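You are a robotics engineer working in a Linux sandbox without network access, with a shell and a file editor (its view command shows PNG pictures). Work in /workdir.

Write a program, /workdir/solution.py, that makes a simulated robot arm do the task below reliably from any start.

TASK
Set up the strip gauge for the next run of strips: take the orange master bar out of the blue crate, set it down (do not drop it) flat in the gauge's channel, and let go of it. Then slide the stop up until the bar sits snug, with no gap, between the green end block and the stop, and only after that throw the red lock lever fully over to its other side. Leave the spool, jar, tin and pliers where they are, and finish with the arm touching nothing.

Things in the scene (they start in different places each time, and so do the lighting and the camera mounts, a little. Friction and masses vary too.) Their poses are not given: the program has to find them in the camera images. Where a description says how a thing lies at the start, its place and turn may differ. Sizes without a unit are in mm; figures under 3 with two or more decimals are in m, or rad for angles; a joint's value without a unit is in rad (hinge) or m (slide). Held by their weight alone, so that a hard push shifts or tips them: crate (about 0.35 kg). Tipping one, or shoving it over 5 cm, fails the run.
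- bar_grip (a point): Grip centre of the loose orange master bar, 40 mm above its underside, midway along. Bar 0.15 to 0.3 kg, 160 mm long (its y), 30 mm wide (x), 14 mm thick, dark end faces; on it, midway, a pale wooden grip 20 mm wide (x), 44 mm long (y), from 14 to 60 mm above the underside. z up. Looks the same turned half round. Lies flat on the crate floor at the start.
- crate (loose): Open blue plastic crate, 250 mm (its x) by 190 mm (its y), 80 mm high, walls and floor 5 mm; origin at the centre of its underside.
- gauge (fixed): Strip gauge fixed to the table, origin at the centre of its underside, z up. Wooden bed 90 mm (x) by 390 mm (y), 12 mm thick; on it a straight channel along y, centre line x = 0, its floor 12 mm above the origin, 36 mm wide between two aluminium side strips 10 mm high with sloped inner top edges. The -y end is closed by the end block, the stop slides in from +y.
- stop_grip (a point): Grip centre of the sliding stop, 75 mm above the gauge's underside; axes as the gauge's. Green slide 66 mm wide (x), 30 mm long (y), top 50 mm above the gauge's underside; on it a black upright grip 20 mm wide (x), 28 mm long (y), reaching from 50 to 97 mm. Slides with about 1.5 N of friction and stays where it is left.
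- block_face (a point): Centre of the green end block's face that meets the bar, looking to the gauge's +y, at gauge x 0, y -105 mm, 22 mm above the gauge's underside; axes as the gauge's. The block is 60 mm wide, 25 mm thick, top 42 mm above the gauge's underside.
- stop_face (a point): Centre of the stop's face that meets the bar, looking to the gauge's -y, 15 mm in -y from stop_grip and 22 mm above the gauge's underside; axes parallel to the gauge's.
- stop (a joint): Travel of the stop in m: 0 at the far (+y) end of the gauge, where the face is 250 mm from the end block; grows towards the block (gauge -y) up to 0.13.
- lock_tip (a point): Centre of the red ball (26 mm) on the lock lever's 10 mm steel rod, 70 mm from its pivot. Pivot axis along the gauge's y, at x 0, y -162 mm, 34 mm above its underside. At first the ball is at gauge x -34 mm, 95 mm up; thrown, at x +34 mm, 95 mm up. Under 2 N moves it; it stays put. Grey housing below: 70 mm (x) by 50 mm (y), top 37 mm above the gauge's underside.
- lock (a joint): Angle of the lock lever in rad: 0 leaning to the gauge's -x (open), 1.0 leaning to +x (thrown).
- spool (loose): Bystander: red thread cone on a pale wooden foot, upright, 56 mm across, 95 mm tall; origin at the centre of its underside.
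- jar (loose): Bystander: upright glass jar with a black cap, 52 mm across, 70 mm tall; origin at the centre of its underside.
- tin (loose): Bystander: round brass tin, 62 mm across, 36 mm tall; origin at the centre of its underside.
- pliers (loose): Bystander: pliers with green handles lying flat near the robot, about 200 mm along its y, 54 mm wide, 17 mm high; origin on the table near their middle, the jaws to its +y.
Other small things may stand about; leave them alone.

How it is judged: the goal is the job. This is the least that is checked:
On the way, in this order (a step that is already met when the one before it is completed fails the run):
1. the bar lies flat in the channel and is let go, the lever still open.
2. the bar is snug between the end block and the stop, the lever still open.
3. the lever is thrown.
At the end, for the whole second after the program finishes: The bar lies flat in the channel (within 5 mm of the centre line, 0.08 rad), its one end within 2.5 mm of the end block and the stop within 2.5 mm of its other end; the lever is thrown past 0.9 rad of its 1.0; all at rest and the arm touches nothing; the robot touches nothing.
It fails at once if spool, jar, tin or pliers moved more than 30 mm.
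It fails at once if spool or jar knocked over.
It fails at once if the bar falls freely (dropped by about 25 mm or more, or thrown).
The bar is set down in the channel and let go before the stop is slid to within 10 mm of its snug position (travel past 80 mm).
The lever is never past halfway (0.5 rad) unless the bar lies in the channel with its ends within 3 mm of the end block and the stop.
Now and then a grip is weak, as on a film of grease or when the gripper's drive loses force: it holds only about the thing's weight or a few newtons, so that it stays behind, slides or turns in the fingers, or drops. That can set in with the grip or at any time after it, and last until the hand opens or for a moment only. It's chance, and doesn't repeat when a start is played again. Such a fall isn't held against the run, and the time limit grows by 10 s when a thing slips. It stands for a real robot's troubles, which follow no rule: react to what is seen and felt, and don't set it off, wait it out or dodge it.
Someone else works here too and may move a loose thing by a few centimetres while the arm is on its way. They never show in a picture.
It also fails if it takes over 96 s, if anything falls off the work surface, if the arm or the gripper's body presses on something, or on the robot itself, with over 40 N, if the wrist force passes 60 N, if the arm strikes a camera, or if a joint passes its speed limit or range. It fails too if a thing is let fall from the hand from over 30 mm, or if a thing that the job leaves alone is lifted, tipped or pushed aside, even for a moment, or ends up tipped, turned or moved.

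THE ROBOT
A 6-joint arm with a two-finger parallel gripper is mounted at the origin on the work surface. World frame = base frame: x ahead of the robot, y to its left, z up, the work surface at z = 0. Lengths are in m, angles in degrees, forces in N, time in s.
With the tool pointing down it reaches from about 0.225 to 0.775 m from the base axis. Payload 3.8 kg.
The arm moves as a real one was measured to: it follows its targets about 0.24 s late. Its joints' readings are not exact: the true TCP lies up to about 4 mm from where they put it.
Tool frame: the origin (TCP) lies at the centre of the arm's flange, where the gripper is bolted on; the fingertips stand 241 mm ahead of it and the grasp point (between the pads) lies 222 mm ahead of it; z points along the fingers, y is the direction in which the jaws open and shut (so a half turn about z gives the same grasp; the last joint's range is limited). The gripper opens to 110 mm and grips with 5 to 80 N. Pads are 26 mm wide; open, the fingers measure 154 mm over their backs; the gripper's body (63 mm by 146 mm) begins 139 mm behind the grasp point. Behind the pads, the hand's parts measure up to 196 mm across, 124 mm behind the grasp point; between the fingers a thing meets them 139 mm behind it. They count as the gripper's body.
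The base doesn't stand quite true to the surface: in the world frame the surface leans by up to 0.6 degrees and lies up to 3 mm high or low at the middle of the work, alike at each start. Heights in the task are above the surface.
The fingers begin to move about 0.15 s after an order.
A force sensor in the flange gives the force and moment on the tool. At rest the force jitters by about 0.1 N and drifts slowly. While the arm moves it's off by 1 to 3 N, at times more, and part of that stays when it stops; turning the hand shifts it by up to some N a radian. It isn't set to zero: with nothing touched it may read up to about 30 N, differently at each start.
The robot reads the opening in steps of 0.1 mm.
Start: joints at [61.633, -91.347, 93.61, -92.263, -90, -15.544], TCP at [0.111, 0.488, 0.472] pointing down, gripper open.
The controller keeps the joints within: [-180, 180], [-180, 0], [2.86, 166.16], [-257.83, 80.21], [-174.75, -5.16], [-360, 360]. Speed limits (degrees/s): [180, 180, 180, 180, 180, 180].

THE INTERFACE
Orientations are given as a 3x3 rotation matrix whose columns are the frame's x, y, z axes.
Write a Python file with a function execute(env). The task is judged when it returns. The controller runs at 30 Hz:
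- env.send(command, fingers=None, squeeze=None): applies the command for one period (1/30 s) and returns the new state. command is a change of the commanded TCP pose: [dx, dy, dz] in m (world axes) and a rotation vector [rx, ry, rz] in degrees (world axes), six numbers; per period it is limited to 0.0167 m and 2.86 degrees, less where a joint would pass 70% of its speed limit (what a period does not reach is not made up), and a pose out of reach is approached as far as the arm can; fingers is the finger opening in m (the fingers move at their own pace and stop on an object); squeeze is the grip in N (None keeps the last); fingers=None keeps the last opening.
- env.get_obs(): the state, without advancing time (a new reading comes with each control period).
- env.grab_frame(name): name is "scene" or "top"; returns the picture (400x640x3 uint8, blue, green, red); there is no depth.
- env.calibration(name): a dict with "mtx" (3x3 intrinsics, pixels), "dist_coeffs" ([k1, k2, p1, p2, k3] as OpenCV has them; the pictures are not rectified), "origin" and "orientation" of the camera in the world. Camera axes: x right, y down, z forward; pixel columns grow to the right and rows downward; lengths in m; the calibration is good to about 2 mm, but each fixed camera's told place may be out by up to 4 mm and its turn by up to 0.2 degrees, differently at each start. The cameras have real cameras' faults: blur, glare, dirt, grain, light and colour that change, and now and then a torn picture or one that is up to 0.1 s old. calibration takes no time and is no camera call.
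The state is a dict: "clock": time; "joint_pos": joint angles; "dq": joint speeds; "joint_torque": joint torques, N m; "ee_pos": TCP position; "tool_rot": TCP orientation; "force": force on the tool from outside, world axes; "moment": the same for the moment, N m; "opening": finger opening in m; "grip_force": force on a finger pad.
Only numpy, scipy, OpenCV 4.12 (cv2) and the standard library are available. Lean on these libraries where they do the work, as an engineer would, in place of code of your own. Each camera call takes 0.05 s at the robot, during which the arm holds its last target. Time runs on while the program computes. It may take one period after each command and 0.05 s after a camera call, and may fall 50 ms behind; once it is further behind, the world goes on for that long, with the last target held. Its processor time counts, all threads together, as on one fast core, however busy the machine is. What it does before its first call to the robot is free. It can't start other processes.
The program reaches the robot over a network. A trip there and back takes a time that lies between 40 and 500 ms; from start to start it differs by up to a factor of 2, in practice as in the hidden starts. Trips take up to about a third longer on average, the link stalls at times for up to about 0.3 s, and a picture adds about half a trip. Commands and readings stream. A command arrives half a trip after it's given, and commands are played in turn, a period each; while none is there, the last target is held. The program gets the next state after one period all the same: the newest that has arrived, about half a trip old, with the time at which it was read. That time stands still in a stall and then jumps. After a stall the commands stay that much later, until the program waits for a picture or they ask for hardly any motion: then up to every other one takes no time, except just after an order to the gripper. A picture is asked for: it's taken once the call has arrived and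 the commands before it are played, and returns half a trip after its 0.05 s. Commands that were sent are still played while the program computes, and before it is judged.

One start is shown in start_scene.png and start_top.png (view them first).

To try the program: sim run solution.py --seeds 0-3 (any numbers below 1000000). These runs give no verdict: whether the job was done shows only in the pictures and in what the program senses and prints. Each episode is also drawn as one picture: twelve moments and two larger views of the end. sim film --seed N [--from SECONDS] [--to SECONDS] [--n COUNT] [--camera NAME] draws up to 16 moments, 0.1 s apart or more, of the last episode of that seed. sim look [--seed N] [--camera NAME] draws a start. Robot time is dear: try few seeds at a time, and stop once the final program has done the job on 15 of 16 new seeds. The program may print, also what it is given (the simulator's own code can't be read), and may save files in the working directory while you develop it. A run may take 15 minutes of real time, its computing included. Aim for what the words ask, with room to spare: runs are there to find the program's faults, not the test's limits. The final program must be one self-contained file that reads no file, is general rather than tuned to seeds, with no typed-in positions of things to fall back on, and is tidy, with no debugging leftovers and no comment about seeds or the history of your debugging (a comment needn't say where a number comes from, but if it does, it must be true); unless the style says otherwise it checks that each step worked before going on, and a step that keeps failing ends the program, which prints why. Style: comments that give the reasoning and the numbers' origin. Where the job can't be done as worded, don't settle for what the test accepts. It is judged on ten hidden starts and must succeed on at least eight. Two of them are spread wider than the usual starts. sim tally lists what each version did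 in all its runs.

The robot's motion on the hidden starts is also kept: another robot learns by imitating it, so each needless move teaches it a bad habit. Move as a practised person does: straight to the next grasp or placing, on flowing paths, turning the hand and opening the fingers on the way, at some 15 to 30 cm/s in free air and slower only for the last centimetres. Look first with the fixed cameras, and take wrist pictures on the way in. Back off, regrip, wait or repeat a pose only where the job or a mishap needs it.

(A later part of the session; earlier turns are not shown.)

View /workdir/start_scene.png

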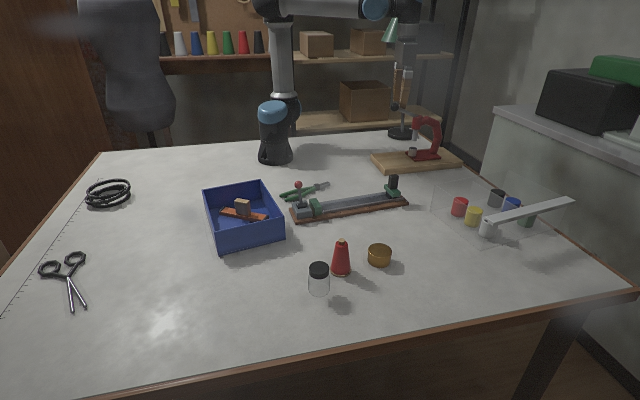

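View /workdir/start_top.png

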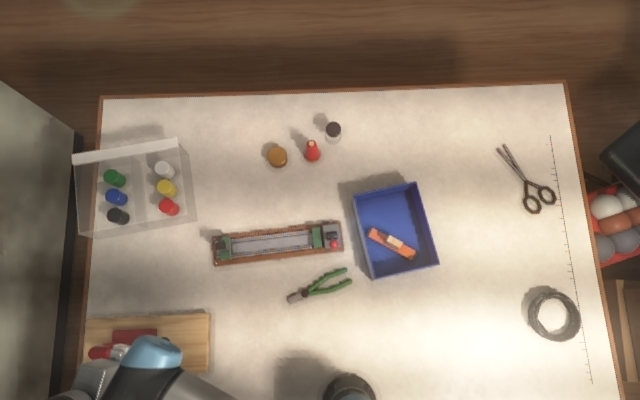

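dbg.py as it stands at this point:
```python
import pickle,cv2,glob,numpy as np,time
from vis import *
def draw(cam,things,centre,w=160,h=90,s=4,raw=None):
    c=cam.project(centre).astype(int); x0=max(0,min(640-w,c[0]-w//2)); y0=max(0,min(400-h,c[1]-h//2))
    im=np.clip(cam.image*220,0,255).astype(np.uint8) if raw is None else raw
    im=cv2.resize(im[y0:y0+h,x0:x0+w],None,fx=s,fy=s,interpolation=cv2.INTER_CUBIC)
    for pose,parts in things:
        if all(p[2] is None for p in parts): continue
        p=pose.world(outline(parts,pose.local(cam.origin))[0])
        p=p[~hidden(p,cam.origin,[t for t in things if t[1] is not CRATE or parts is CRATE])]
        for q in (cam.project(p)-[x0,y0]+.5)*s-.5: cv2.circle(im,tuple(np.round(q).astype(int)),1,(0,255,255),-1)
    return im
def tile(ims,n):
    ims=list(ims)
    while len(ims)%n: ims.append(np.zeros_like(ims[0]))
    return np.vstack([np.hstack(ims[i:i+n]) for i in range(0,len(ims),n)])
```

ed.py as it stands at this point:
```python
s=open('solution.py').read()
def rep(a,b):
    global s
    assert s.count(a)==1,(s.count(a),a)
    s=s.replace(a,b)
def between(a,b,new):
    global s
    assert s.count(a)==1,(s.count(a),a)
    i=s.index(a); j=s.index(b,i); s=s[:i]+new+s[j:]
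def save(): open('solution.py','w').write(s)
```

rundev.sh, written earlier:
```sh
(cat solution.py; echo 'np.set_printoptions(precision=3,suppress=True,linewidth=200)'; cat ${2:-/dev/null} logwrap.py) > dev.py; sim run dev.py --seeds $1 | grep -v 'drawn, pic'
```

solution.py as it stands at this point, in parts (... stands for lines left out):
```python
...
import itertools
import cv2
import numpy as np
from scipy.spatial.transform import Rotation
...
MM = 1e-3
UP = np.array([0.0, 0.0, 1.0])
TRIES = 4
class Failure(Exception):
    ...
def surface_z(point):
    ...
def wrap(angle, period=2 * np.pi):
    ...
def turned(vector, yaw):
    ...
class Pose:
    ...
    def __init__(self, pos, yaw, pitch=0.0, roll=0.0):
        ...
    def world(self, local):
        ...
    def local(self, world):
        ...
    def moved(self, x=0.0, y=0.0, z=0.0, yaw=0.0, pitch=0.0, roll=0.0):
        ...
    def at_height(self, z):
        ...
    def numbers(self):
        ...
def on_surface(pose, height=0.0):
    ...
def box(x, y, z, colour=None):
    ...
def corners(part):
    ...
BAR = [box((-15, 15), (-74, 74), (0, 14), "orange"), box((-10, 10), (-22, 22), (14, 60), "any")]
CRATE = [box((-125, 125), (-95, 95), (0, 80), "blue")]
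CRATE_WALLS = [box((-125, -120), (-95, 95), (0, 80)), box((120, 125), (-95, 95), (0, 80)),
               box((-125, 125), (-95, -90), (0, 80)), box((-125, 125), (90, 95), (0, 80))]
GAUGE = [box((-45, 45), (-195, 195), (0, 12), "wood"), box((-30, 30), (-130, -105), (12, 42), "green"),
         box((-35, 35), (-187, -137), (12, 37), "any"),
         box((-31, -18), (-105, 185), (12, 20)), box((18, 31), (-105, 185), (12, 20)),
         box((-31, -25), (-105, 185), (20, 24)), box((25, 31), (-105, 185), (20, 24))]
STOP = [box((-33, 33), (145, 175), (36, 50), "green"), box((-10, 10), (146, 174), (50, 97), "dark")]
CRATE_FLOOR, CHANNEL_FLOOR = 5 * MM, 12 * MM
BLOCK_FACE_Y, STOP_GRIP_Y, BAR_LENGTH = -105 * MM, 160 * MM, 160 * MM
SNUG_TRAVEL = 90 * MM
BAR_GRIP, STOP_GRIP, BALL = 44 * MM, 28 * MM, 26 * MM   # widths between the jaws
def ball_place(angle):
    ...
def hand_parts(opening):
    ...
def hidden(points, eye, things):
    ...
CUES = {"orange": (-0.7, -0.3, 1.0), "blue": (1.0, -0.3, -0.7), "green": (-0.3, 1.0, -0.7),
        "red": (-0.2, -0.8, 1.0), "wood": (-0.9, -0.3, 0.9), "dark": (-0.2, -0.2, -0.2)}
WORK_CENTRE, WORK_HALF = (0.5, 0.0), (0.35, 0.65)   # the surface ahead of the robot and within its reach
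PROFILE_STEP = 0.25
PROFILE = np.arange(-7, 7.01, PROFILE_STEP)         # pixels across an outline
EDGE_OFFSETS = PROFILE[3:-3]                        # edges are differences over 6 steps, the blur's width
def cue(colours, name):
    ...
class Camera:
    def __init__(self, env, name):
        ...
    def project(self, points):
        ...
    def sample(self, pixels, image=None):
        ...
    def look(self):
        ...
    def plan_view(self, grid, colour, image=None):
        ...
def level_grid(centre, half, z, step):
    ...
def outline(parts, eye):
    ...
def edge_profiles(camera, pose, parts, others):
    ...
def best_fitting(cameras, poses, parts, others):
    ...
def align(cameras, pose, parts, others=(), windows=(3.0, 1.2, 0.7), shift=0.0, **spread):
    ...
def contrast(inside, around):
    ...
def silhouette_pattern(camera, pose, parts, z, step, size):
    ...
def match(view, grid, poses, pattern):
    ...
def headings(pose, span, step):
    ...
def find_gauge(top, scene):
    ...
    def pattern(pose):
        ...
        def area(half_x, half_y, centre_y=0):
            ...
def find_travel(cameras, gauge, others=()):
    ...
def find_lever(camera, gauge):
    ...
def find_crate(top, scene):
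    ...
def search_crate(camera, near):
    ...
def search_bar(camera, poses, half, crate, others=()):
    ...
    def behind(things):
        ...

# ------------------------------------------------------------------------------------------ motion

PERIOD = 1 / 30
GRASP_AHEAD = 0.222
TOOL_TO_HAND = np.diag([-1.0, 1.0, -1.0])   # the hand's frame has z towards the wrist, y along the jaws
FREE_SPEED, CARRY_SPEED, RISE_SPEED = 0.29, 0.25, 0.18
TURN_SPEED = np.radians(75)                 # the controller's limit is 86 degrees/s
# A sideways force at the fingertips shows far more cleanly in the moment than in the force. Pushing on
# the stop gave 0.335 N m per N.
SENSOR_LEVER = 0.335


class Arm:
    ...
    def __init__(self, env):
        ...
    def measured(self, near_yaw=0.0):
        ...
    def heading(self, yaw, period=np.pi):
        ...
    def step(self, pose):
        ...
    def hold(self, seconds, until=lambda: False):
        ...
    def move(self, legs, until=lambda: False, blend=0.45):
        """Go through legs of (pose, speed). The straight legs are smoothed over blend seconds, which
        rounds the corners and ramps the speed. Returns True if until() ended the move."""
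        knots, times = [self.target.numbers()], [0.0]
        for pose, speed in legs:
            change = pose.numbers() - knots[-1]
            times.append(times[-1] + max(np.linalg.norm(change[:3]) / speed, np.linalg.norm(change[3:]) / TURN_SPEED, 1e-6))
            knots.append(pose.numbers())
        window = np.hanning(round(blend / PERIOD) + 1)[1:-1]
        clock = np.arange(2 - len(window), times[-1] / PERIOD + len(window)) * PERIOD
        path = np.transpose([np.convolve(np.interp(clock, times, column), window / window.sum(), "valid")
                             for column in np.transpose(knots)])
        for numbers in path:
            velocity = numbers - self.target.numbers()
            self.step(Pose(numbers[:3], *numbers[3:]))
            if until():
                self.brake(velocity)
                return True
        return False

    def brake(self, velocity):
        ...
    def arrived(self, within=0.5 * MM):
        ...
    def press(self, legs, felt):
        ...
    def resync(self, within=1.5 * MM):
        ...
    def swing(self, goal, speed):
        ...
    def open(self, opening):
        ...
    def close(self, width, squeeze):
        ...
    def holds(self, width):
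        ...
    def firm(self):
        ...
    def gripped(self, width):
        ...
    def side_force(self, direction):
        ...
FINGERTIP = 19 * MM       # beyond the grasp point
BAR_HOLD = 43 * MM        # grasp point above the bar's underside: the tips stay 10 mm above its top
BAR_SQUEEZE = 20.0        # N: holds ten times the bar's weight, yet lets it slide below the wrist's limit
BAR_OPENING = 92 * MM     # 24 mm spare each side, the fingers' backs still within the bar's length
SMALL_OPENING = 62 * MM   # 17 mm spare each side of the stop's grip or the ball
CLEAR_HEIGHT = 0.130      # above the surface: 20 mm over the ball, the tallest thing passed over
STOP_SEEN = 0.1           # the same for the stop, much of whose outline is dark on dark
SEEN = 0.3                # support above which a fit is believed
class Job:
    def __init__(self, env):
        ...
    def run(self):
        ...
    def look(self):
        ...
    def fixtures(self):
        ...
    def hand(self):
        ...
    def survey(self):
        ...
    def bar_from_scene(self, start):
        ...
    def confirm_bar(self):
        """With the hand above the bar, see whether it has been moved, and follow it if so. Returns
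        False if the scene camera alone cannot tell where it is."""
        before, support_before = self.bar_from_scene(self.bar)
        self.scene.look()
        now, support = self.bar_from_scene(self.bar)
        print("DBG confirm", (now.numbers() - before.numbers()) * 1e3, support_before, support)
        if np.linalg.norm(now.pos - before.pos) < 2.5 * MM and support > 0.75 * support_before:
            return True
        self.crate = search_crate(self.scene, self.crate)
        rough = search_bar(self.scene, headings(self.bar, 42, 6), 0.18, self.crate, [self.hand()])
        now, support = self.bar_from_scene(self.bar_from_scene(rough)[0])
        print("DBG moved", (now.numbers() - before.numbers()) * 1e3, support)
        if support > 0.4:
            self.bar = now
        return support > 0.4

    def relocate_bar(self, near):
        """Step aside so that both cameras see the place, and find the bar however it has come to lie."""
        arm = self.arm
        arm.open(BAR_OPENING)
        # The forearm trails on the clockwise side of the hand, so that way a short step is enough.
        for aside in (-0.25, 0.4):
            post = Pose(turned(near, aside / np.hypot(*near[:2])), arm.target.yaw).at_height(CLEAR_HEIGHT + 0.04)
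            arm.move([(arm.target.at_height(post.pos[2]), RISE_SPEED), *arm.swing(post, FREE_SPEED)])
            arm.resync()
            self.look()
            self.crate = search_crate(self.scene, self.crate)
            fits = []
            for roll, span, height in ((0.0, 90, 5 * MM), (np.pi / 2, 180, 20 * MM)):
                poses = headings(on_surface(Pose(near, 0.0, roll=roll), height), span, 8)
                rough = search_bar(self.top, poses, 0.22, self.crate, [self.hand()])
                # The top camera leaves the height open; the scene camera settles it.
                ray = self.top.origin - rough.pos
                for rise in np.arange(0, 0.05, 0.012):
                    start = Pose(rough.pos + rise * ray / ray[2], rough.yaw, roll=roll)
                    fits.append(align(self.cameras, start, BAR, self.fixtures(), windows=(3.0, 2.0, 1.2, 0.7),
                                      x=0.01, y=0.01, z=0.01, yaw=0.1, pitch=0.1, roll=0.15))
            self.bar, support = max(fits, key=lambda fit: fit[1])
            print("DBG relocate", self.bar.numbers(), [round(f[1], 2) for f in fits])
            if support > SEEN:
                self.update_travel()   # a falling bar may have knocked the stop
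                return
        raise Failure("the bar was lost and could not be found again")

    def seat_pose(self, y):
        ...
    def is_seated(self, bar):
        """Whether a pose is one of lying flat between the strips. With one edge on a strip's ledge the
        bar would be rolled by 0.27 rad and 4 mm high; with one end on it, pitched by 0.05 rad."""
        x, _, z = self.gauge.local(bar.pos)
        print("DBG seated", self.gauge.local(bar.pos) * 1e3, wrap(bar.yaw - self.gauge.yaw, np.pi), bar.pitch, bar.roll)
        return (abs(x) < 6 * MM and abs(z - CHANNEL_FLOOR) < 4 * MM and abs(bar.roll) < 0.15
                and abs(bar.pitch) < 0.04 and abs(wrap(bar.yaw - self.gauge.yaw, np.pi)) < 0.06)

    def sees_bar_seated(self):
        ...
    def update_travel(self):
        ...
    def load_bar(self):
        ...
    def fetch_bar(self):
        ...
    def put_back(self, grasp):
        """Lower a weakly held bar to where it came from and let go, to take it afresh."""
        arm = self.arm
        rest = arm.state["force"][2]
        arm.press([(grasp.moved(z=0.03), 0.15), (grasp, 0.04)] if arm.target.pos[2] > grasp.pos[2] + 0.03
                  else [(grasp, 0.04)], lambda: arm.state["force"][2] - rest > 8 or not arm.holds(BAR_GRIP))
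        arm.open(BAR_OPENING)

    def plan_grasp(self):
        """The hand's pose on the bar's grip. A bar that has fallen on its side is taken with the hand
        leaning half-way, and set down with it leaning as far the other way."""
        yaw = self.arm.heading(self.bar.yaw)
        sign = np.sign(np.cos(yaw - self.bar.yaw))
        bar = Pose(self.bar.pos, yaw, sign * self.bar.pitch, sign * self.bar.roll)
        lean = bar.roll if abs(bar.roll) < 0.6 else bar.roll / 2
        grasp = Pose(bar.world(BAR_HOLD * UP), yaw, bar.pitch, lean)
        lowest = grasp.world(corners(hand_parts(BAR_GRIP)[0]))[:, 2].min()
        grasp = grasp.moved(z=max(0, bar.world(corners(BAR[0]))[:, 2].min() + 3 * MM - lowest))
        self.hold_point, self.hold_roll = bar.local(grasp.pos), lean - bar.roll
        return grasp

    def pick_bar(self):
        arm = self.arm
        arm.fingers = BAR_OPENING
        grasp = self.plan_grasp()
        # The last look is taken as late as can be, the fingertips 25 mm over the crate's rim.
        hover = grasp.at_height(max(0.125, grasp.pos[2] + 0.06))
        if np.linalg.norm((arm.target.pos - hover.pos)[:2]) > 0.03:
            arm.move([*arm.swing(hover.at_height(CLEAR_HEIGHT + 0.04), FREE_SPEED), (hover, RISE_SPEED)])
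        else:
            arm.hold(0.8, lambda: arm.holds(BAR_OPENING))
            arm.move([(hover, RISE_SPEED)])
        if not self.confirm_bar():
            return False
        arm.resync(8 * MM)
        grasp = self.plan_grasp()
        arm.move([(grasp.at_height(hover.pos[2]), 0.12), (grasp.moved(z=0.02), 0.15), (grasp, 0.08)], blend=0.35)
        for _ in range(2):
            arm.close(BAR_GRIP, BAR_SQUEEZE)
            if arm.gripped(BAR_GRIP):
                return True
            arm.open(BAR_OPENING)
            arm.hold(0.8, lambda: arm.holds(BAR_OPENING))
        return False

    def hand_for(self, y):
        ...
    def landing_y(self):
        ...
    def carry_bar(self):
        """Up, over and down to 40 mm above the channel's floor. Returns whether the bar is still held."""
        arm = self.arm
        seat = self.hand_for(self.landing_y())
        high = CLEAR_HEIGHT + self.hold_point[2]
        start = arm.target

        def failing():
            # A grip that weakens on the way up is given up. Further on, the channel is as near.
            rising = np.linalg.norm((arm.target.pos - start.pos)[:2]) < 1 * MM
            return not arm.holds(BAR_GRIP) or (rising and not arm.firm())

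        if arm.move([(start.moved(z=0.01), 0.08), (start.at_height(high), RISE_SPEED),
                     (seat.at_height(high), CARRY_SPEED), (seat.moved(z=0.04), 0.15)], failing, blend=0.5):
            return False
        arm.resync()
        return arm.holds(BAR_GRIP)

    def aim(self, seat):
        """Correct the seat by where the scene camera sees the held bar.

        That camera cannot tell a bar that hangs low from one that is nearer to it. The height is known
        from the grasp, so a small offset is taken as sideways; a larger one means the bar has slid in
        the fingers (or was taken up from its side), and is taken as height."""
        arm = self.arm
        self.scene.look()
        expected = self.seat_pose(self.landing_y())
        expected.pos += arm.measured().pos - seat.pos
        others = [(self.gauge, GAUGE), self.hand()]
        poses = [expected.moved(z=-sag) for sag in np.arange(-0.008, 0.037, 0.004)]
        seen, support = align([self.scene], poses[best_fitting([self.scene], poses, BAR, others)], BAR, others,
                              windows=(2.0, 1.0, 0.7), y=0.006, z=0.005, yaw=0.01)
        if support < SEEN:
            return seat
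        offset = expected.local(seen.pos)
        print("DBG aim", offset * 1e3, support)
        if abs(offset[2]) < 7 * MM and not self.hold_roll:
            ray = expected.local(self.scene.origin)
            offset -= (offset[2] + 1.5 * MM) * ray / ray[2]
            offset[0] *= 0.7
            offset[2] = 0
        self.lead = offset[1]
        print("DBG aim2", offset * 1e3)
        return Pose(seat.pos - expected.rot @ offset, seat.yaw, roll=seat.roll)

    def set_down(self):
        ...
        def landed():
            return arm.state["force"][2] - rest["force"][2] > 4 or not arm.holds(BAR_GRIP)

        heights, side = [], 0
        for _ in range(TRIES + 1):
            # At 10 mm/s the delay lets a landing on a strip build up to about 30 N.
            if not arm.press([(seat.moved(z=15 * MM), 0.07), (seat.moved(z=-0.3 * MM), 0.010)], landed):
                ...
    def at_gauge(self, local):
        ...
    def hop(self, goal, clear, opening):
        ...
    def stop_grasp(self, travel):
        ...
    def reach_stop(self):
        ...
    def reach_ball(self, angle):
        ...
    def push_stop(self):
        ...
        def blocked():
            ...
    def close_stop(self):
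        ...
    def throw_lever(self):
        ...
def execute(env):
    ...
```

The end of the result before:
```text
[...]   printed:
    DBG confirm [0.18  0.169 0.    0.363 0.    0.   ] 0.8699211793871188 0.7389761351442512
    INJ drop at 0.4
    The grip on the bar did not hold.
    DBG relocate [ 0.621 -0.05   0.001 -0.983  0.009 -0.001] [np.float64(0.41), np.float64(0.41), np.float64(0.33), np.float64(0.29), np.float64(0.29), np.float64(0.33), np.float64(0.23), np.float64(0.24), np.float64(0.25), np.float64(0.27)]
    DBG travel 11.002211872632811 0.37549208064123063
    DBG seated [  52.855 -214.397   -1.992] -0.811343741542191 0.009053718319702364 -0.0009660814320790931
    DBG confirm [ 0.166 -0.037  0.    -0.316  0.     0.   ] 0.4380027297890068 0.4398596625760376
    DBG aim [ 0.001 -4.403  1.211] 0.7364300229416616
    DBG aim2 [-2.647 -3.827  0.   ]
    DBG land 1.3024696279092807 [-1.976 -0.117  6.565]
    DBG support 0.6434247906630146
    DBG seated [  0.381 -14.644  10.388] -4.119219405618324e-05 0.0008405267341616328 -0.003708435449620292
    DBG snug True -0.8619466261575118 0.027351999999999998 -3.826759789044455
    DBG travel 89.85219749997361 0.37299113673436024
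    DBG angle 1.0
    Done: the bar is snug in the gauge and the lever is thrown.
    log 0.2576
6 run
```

```bash
cd /workdir; ls -t pics | head -6; ls -t logs | head -6; sim film --seed 22 --from 9 --to 18.4 --n 12; sim film --seed 23 --from 10.4 --to 11.93 --n 12
```

```text
film_33_25.png
film_33_24.png
film_33_23.png
film_33_22.png
film_33_21.png
film_33_20.png
0.2576.pkl
0.2725.pkl
0.2818.pkl
0.2815.pkl
0.2821.pkl
0.2888.pkl
picture: /workdir/pics/part_0_22.png
picture: /workdir/pics/part_1_23.png
```

View /workdir/pics/film_33_22.png

View /workdir/pics/part_1_23.png

View /workdir/pics/film_33_20.png

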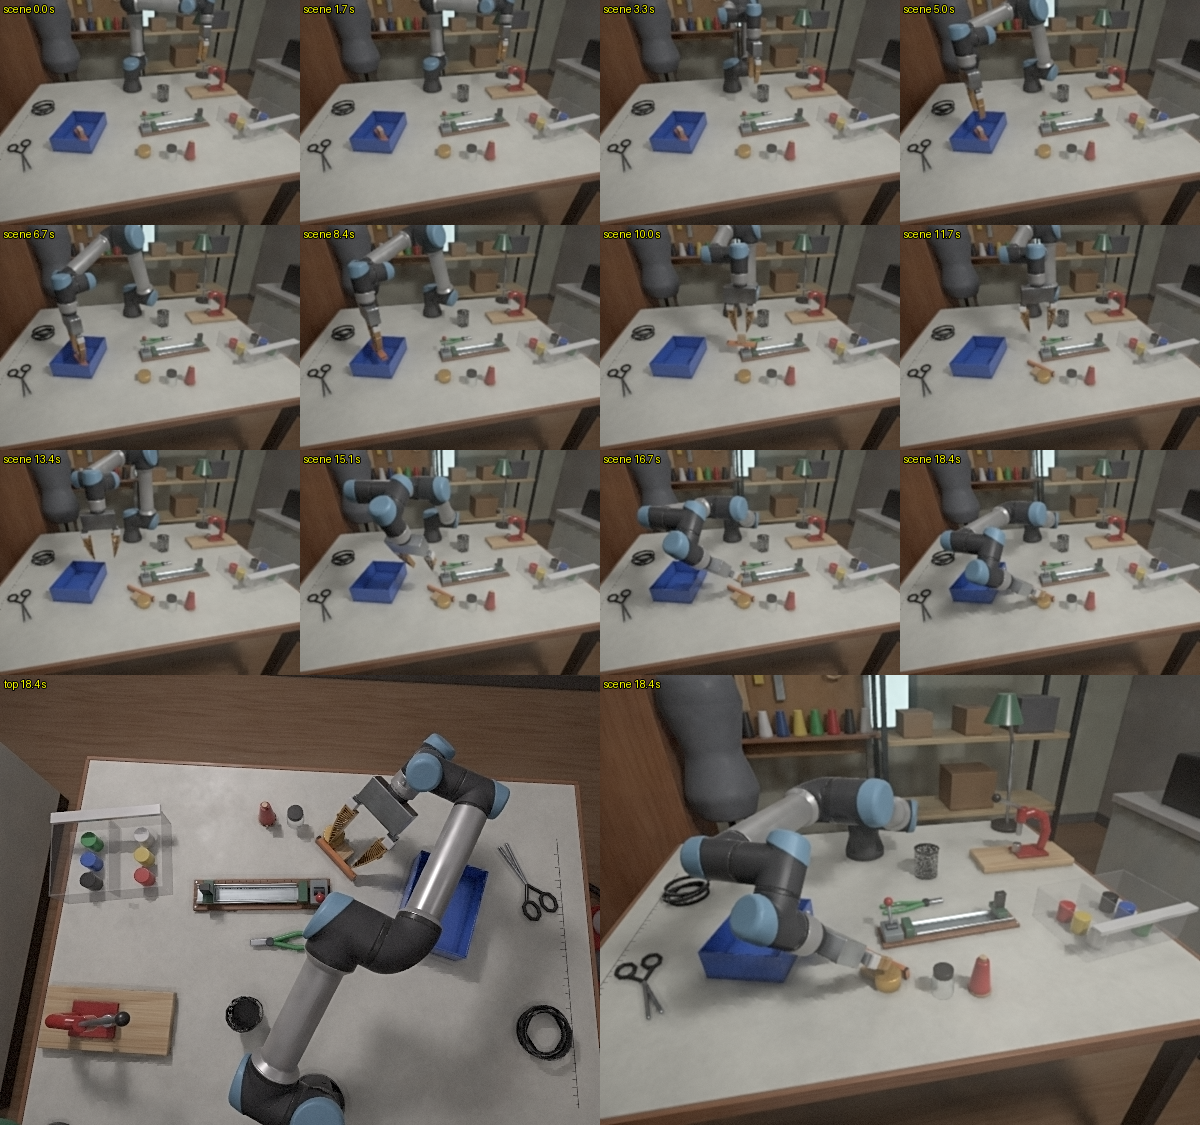

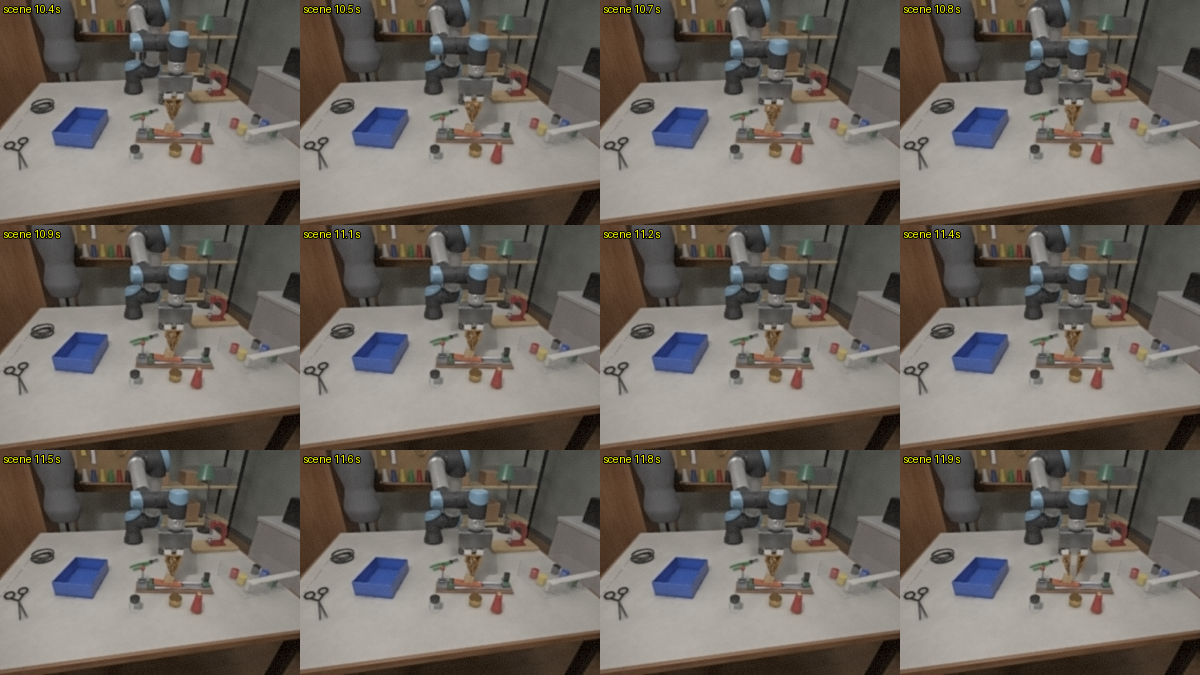

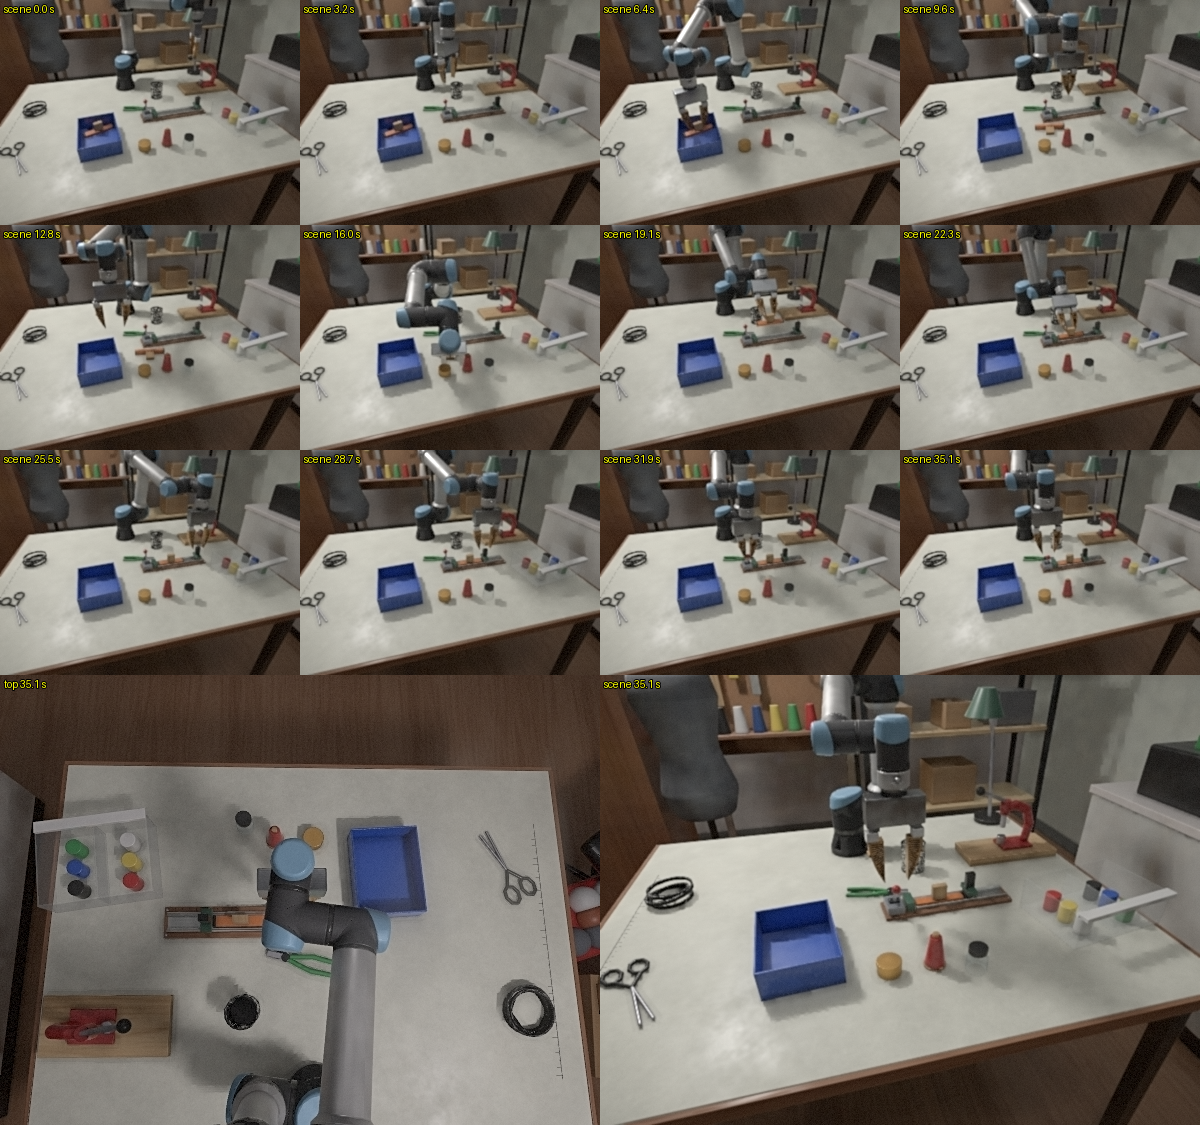

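```bash
cd /workdir; cat > rp.py <<'E'
import pickle,numpy as np,cv2,io,contextlib
from solution import *
from dbg import tile
np.set_printoptions(precision=2,suppress=True,linewidth=200)
class Env:
    def __init__(s,d): s.d=d; s.i=0
    def calibration(s,n): return s.d['cal'][n]
    def get_obs(s): return s.d['obs']
    def grab_frame(s,n):
        f=s.d['frames'][s.i]; assert f[0]==n; s.i+=1; return f[3]
def job(k):
    d=pickle.load(open('logs/%s.pkl'%k,'rb')); e=Env(d); j=Job(e)
    with contextlib.redirect_stdout(io.StringIO()): j.survey()
    return d,e,j
def draw(cam,things,centre,w=110,h=70,s=5):
    c=cam.project(centre).astype(int); x0=max(0,min(640-w,c[0]-w//2)); y0=max(0,min(400-h,c[1]-h//2))
    im=cv2.resize(np.clip(cam.image*220,0,255).astype(np.uint8)[y0:y0+h,x0:x0+w],None,fx=s,fy=s,interpolation=cv2.INTER_CUBIC)
    for pose,parts in things:
        p=pose.world(outline(parts,pose.local(cam.origin))[0]); p=p[~hidden(p,cam.origin,things)]
        for q in (cam.project(p)-[x0,y0]+.5)*s-.5: cv2.circle(im,tuple(np.round(q).astype(int)),1,(255,0,255),-1)
    return im
E
cat > t6.py <<'E'
from rp import *
V=[]
for k in '0.2725 0.2576 0.2818 0.2815'.split():
    d,e,j=job(k)
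    for i in (-4,-1):
        e.i=len(d['frames'])+i; c=j.top if i==-1 else j.scene; c.look()
        b=j.seat_pose(-.025 if i==-1 else -.015)
        f,s=align([c],b,BAR,[(j.gauge,GAUGE)],x=.01,y=.005,yaw=.02); print(k,j.gauge.local(f.pos)*1e3,s)
        V.append(draw(c,[(j.gauge,GAUGE),(b,BAR)],b.pos,120,60,8))
cv2.imwrite('a.png',tile(V,2))
E
python3 t6.py
```

View /workdir/a.png

```text
0.2725 [  7.76 -17.39  12.  ] 0.5764683183520497
0.2725 [  1.6  -24.51  12.  ] 0.3425802870940542
0.2576 [  2.77 -14.9   12.  ] 0.6232452825053537
0.2576 [  0.9  -24.93  12.  ] 0.41176187958991983
0.2818 [  2.39 -16.29  12.  ] 0.5970547235357092
0.2818 [  0.69 -24.81  12.  ] 0.31801788384793944
0.2815 [  4.   -15.31  12.  ] 0.4455262998690194
0.2815 [  0.7  -23.96  12.  ] 0.4032780775266826
```

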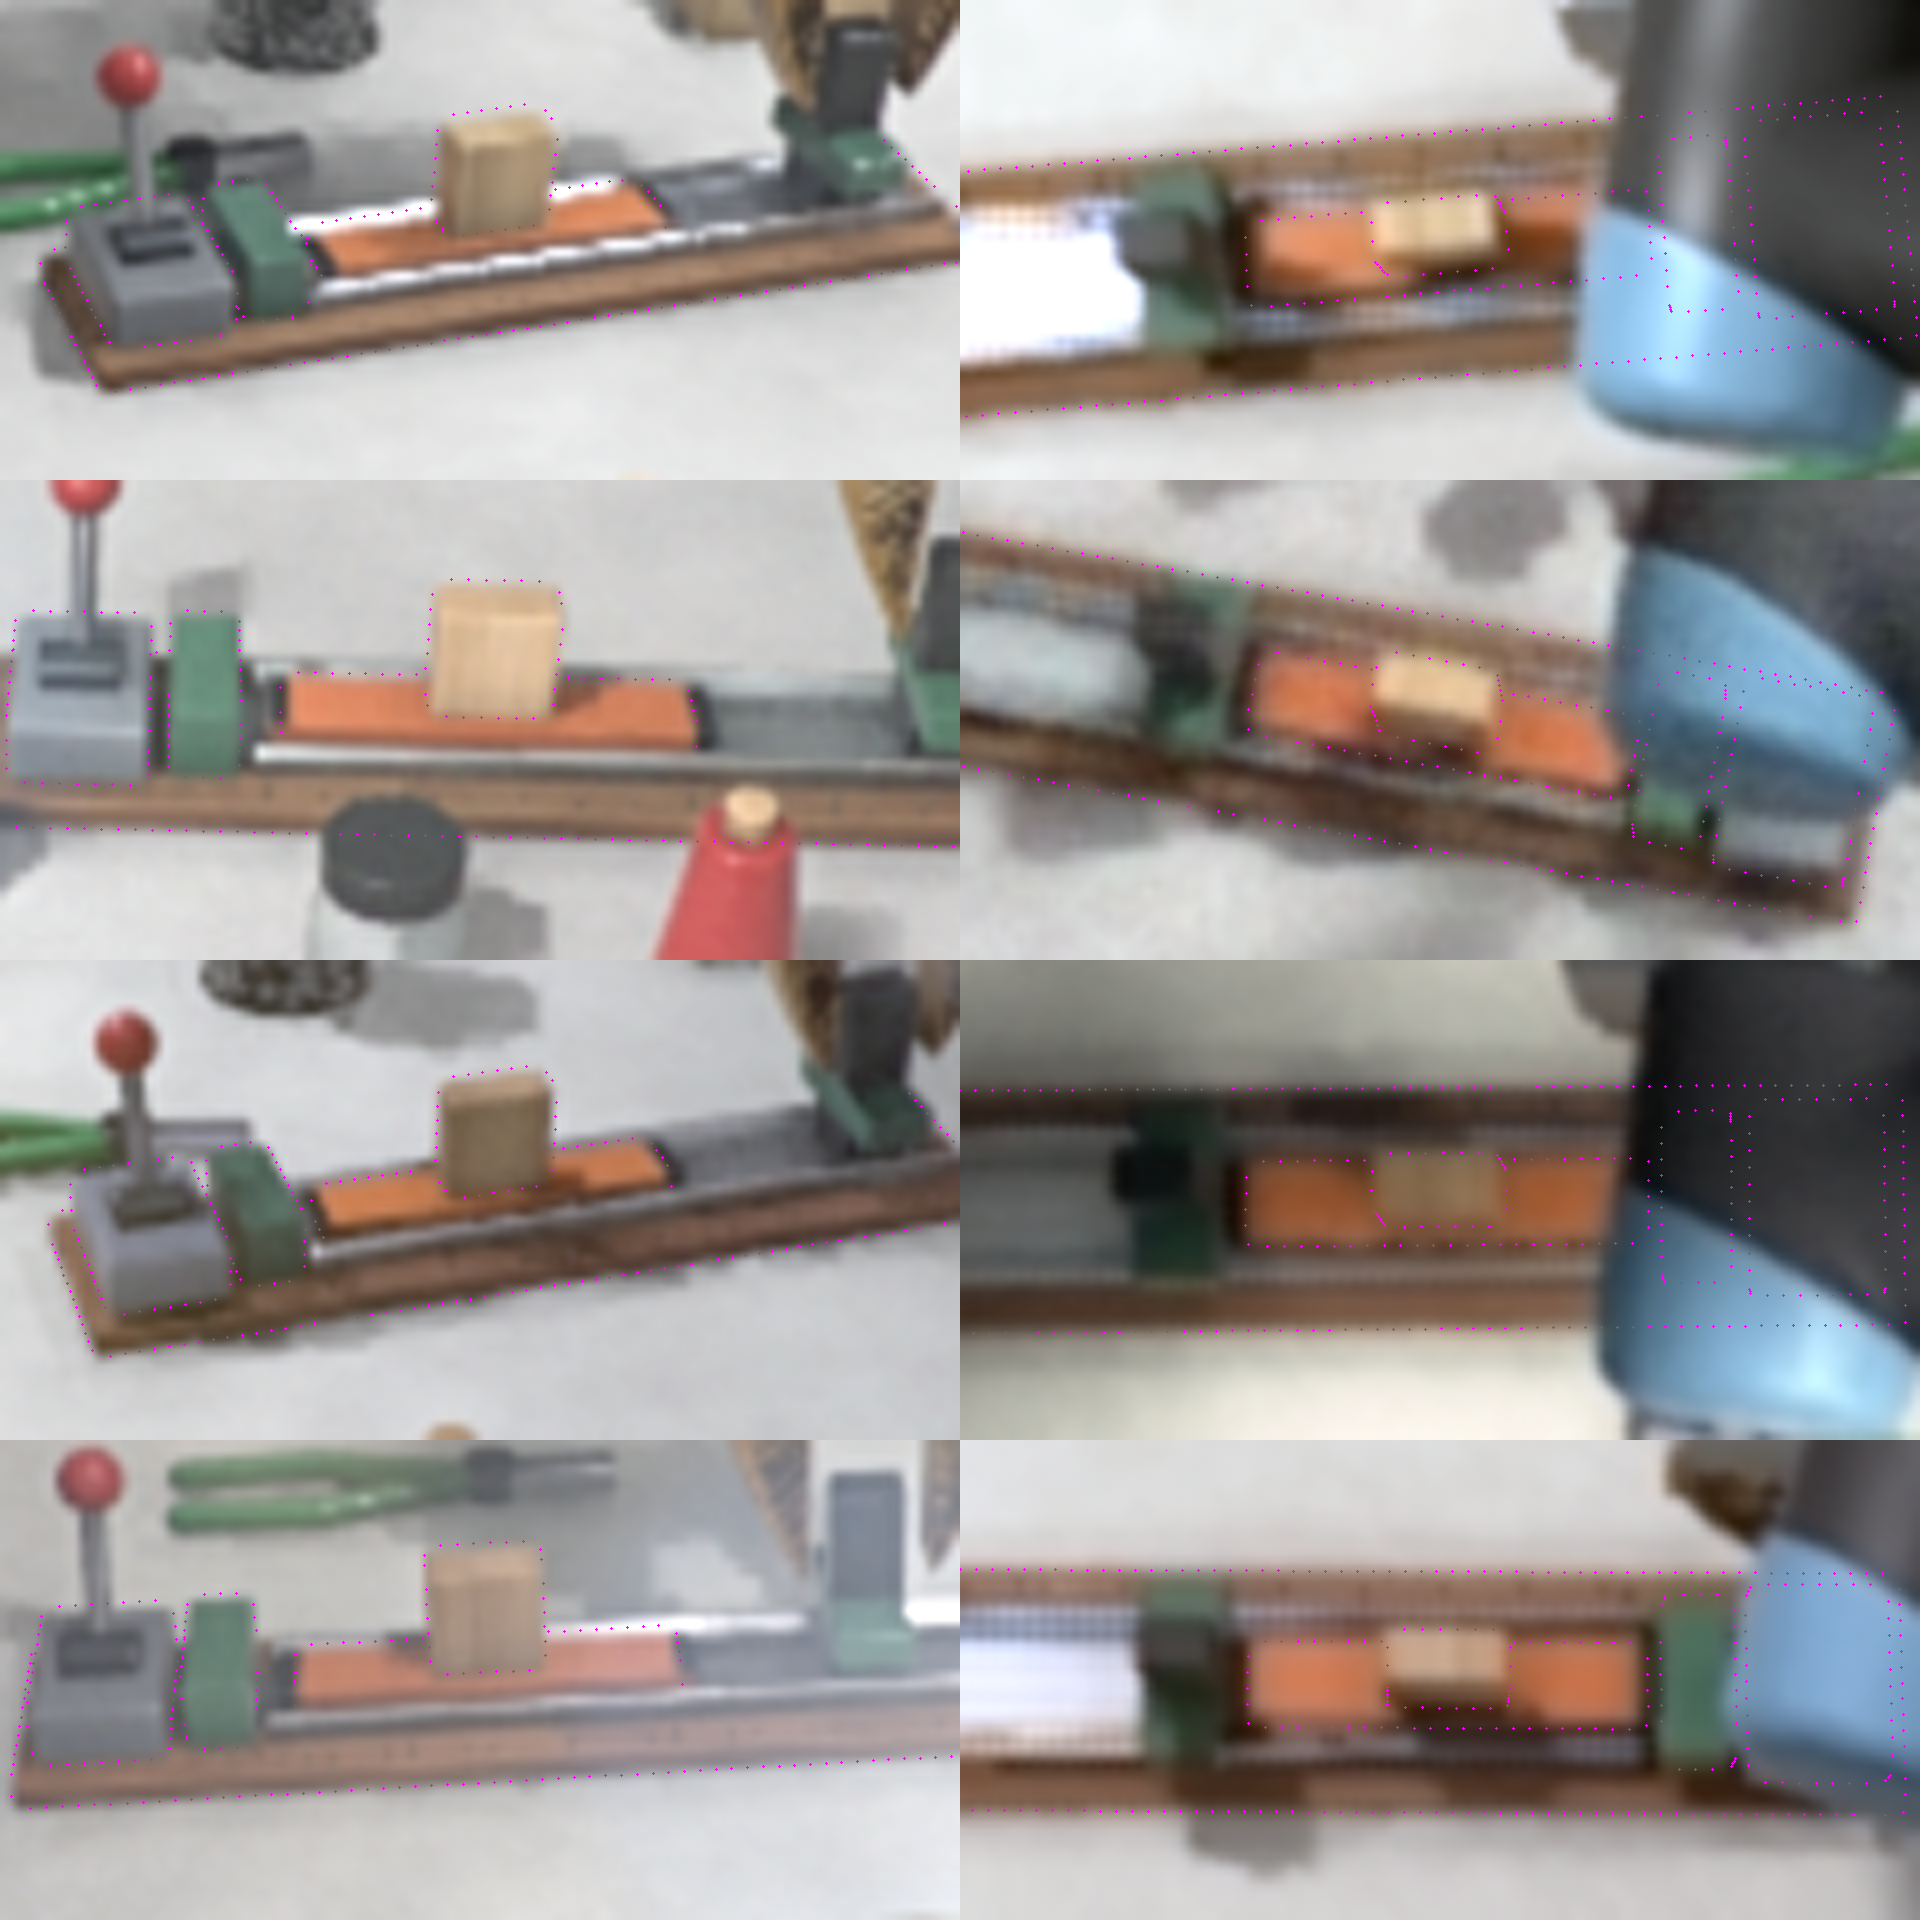

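```bash
cd /workdir; python3 - <<'E'
from ed import *
rep("abs(z - CHANNEL_FLOOR) < 4 * MM","z - CHANNEL_FLOOR < 3.5 * MM")
rep('''            times.append(times[-1] + max(np.linalg.norm(change[:3]) / speed, np.linalg.norm(change[3:]) / TURN_SPEED, 1e-6))
''','''            duration = max(np.linalg.norm(change[:3]) / speed, np.linalg.norm(change[3:] / TURN_SPEEDS), 1e-6)
            times.append(times[-1] + duration)
''')
rep('''TURN_SPEED = np.radians(75)                 # the controller's limit is 86 degrees/s''','''TURN_SPEEDS = np.radians([75, 45, 45])      # the limit is 86 degrees/s; leaning swings the whole wrist''')
between('    def plan_grasp','    def pick_bar','''    def plan_grasp(self):
        """The hand's pose on the bar's grip, and the opening to go in with.

        A bar that has fallen on its side is taken with the hand leaning part of the way, as far as the
        crate and the gauge allow, and set down with it leaning the rest of the way to the other side."""
        yaw = self.arm.heading(self.bar.yaw)
        sign = np.sign(np.cos(yaw - self.bar.yaw))
        bar = Pose(self.bar.pos, yaw, sign * self.bar.pitch, sign * self.bar.roll)
        if abs(bar.roll) < 0.6:
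            self.hold_point, self.hold_roll = BAR_HOLD * UP, 0.0
            return Pose(bar.world(self.hold_point), yaw, bar.pitch, bar.roll), BAR_OPENING
        parts = hand_parts(SMALL_OPENING)
        edges = np.vstack([np.linspace(corners(part)[::2], corners(part)[1::2], 25).reshape(-1, 3) for part in parts])
        for share in (0.5, 0.4, 0.3):
            grasp = Pose(bar.world(BAR_HOLD * UP), yaw, bar.pitch, share * bar.roll)
            underside = bar.world(corners(BAR[0]))[:, 2].min()
            grasp = grasp.moved(z=max(0, underside + 3 * MM - grasp.world(edges)[:, 2].min()))
            # The hand comes straight down, so it is in the clear if all of it can be seen from above.
            if not hidden(grasp.world(edges), grasp.pos + 100 * UP, self.fixtures()).any():
                self.hold_point, self.hold_roll = bar.local(grasp.pos), grasp.roll - bar.roll
                return grasp, SMALL_OPENING
        raise Failure("the bar has fallen on its side where the hand cannot get at its grip")

''')
rep('''        arm.fingers = BAR_OPENING
        grasp = self.plan_grasp()
''','''        grasp, opening = self.plan_grasp()
        arm.fingers = opening
''')
rep('''            arm.hold(0.8, lambda: arm.holds(BAR_OPENING))
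            arm.move([(hover''','''            arm.move([(hover''')
rep("        grasp = self.plan_grasp()\n","        grasp = self.plan_grasp()[0]\n")
rep('''            arm.open(BAR_OPENING)
            arm.hold(0.8, lambda: arm.holds(BAR_OPENING))
''','''            arm.open(opening)
            arm.hold(0.8, lambda: arm.holds(opening))
''')
rep('''"""Up, over and down to 40 mm above the channel's floor. Returns whether the bar is still held."""''',
'''"""Up, over and down to 60 mm above the channel's floor, where the fingertips would still clear
        the bar if it fell onto the gauge. Returns whether the bar is still held."""''')
rep("(seat.moved(z=0.04), 0.15)]","(seat.moved(z=0.06), 0.15)]")
rep('''        arm.resync()
        return arm.holds(BAR_GRIP)''','''        arm.resync()
        return arm.holds(BAR_GRIP)''')
rep("(seat.moved(z=15 * MM), 0.07), (seat","(seat.moved(z=15 * MM), 0.09), (seat")
rep("offset[0] *= 0.7\n            offset[2] = 0","offset *= [0.6, 0.6, 0]")
save()
E
cat > inj_off.py <<'E'
_aim=Job.aim; _st={'n':0}
def aim(self,seat):
    s=_aim(self,seat)
    if _st['n']==0:
        _st['n']=1; dx=[5,-5,9,-9,12,-12][int(self.top.origin[0]*1e5)%6]; print('INJ offset',dx)
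        s=Pose(s.pos+dx*MM*self.gauge.rot[:,0],s.yaw,roll=s.roll)
    return s
Job.aim=aim
E
bash rundev.sh 26-31 inj_off.py | grep -v 'DBG confirm'
```

```text
seed 26: ran (26.91 s, 0.39 s of it while the program computed)
  peaks (forces smoothed over 0.04 s; joint_speed as a share of its limit): {'wrist_N': 24.36, 'joint_speed': 0.28}
  printed:
    DBG survey [ 0.535  0.201  0.002 -0.113  0.     0.   ] 0.0020987990297919286 [ 0.472 -0.127  0.006  0.189  0.     0.   ] 0.3564318542483874 0.18404397810300208 0.340541874410362 0.6796795110521514
    DBG aim [ 0.001 -0.38  -4.296] 0.5401666880141257
    DBG aim2 [ 2.691 -0.905 -0.   ]
    INJ offset -5
    DBG land 8.166979554936935 [ 0.218 -0.523  4.108]
    DBG side 0.003774722653478886 0.044871210100272486 1.0
    DBG land 0.253143847622081 [-1.308 -0.671  4.667]
    DBG support 0.44770221668649973
    DBG seated [  0.212 -14.531  10.999] 8.911706503655914e-05 -0.0013064250178119496 0.012684280778549465
    DBG snug True -0.959701277218156 0.027351999999999998 -0.9053956695638624
    DBG travel 89.86421777857161 0.33229409797247356
    DBG angle 1.02
    Done: the bar is snug in the gauge and the lever is thrown.
    log 0.2878
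seed 27: ran (27.77 s, 0.36 s of it while the program computed)
  peaks (forces smoothed over 0.04 s; joint_speed as a share of its limit): {'wrist_N': 20.01, 'joint_speed': 0.4}
  printed:
    DBG survey [0.6   0.146 0.003 0.11  0.    0.   ] 0.020029778200200698 [ 0.551 -0.324  0.007  1.63   0.     0.   ] 0.49109804202877333 0.25885573844893195 0.47280369633200975 0.7007749247941107
    DBG aim [-0.     2.02  -6.973] 0.7006169105037977
    DBG aim2 [ 4.429 -0.659 -0.   ]
    INJ offset -12
    DBG land 12.148804818367074 [ 0.58  -0.32   5.268]
    DBG side 0.002664609157166576 0.049706012089325645 1.0
    DBG land 8.068704503827899 [ 0.102 -0.671  4.035]
    DBG side 0.007429804577199027 0.049714148349926726 1.0
    DBG land 0.23758916242188483 [-1.83  -0.466  4.998]
    DBG support 0.7037782807137396
    DBG seated [  0.651 -16.756   9.385] 2.4883908234185625e-05 0.0004267277363837238 0.003663255630256481
    DBG snug True 2.002439730040529 0.027351999999999998 -0.6591083214461296
    DBG travel 90.23067114371763 0.4092154990227641
    DBG angle 1.0
    Done: the bar is snug in the gauge and the lever is thrown.
    log 0.2596
seed 28: ran (29.27 s, 0.33 s of it while the program computed)
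  peaks (forces smoothed over 0.04 s; joint_speed as a share of its limit): {'wrist_N': 20.63, 'joint_speed': 0.33}
  printed:
    DBG survey [0.422 0.078 0.001 0.196 0.    0.   ] 0.0257804867631493 [ 0.589 -0.278  0.007  1.183  0.     0.   ] 0.4454328070536169 0.2185622559689224 0.4764647412565754 0.7411057227370104
    The grip on the bar did not hold.
    DBG aim [-0.003  3.881 -1.46 ] 0.7356984218739661
    DBG aim2 [-0.042  2.344 -0.   ]
    INJ offset 5
    DBG land 0.4007376721719691 [-1.188 -0.106  6.028]
    DBG support 0.659409931696487
    DBG seated [  0.611 -11.957   9.373] 4.695442498348079e-05 0.00043525788910210865 -0.01914722258864904
    DBG snug True -2.4066304073954545 0.027351999999999998 2.344248990653681
    DBG travel 90.14836438016074 0.2813383429431703
    DBG angle 1.0
    Done: the bar is snug in the gauge and the lever is thrown.
    log 0.2822
seed 29: ran (28.63 s, 0.44 s of it while the program computed)
  peaks (forces smoothed over 0.04 s; joint_speed as a share of its limit): {'wrist_N': 25.45, 'joint_speed': 0.32}
  printed:
    DBG survey [ 0.504  0.086  0.002 -0.098  0.     0.   ] 0.029572039574543407 [ 0.502 -0.393  0.006  3.236  0.     0.   ] 0.4308463268575849 0.15857033890705652 0.3473469836530083 0.5916158586278555
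    DBG aim [-0.    -0.299 -3.542] 0.477709560826851
    DBG aim2 [ 1.985 -0.415 -0.   ]
    INJ offset -12
    DBG land 12.087949463500564 [ 0.566 -0.519  6.294]
    DBG side 0.000858912106420498 0.0485007397238687 1.0
    DBG land 7.770213121267057 [-0.185  0.033  6.122]
    DBG side 0.010370035586077563 0.04855029852685193 1.0
    DBG land 0.17503737675182013 [-0.759 -0.065  4.566]
    DBG support 0.4644932611175175
    DBG seated [  0.312 -16.03   10.579] -0.0002124580176035007 -0.0023070591906907355 0.002365774894063394
    DBG snug True 0.8652563305421376 0.027351999999999998 -0.41466130534978596
    DBG travel 90.13111083768455 0.23885862004451286
    DBG angle 1.0
    Done: the bar is snug in the gauge and the lever is thrown.
    log 0.2847
seed 30: ran (25.12 s, 0.28 s of it while the program computed)
  peaks (forces smoothed over 0.04 s; joint_speed as a share of its limit): {'wrist_N': 20.96, 'joint_speed': 0.46}
  printed:
    DBG survey [0.639 0.076 0.003 0.044 0.    0.   ] 0.026621257317559384 [ 0.502 -0.297  0.007  1.583  0.     0.   ] 0.4525808040365679 0.24792083572817816 0.47332107895715797 0.6321021821932403
    DBG aim [-0.    -2.01  -2.239] 0.5348813763909207
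    DBG aim2 [ 0.583 -1.386 -0.   ]
    INJ offset 5
    DBG land 8.215463568533032 [-1.236 -0.338  6.416]
    DBG side 0.0720613447385675 0.049930157253974115 -1.0
    DBG land 0.3141140083043059 [-0.828  0.105  4.933]
    DBG support 0.5815672775866444
    DBG seated [  0.268 -15.275  10.73 ] -0.00022281233406817869 -0.003286541566182453 0.011550131520119838
    DBG snug True -0.043812453471925514 0.027351999999999998 -1.3857661430872534
    DBG travel 89.74011341236745 0.40434256934085566
    DBG angle 1.0
    Done: the bar is snug in the gauge and the lever is thrown.
    log 0.2645
seed 31: ran (26.57 s, 0.57 s of it while the program computed)
  peaks (forces smoothed over 0.04 s; joint_speed as a share of its limit): {'wrist_N': 40.82, 'joint_speed': 0.25}
  printed:
    DBG survey [ 0.597  0.158  0.003 -0.012  0.     0.   ] 0.021819554820412392 [ 0.616 -0.222  0.007  0.394  0.     0.   ] 0.38908769996745546 0.19514846839412672 0.4715337215444407 0.7515537153337927
    DBG aim [ 0.     1.079 -4.198] 0.595324222377548
    DBG aim2 [ 2.277 -0.112 -0.   ]
    INJ offset 5
    DBG land 8.088023650126827 [-1.295 -0.095  5.888]
    DBG side 0.11622866463726995 0.048488462436371636 -1.0
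    DBG land 0.13663286225774895 [-1.238 -0.552  4.879]
    DBG support 0.6854717165334938
    DBG seated [  0.443 -17.959  10.343] 4.172306908123424e-05 -0.00019723847069117318 0.01854947225241109
    DBG snug True 1.7066030011356224 0.027351999999999998 -0.11162241283661345
    DBG travel 90.8321705517672 0.2863363995119207
    DBG angle 1.0
    Done: the bar is snug in the gauge and the lever is thrown.
    log 0.2603
6 run
```

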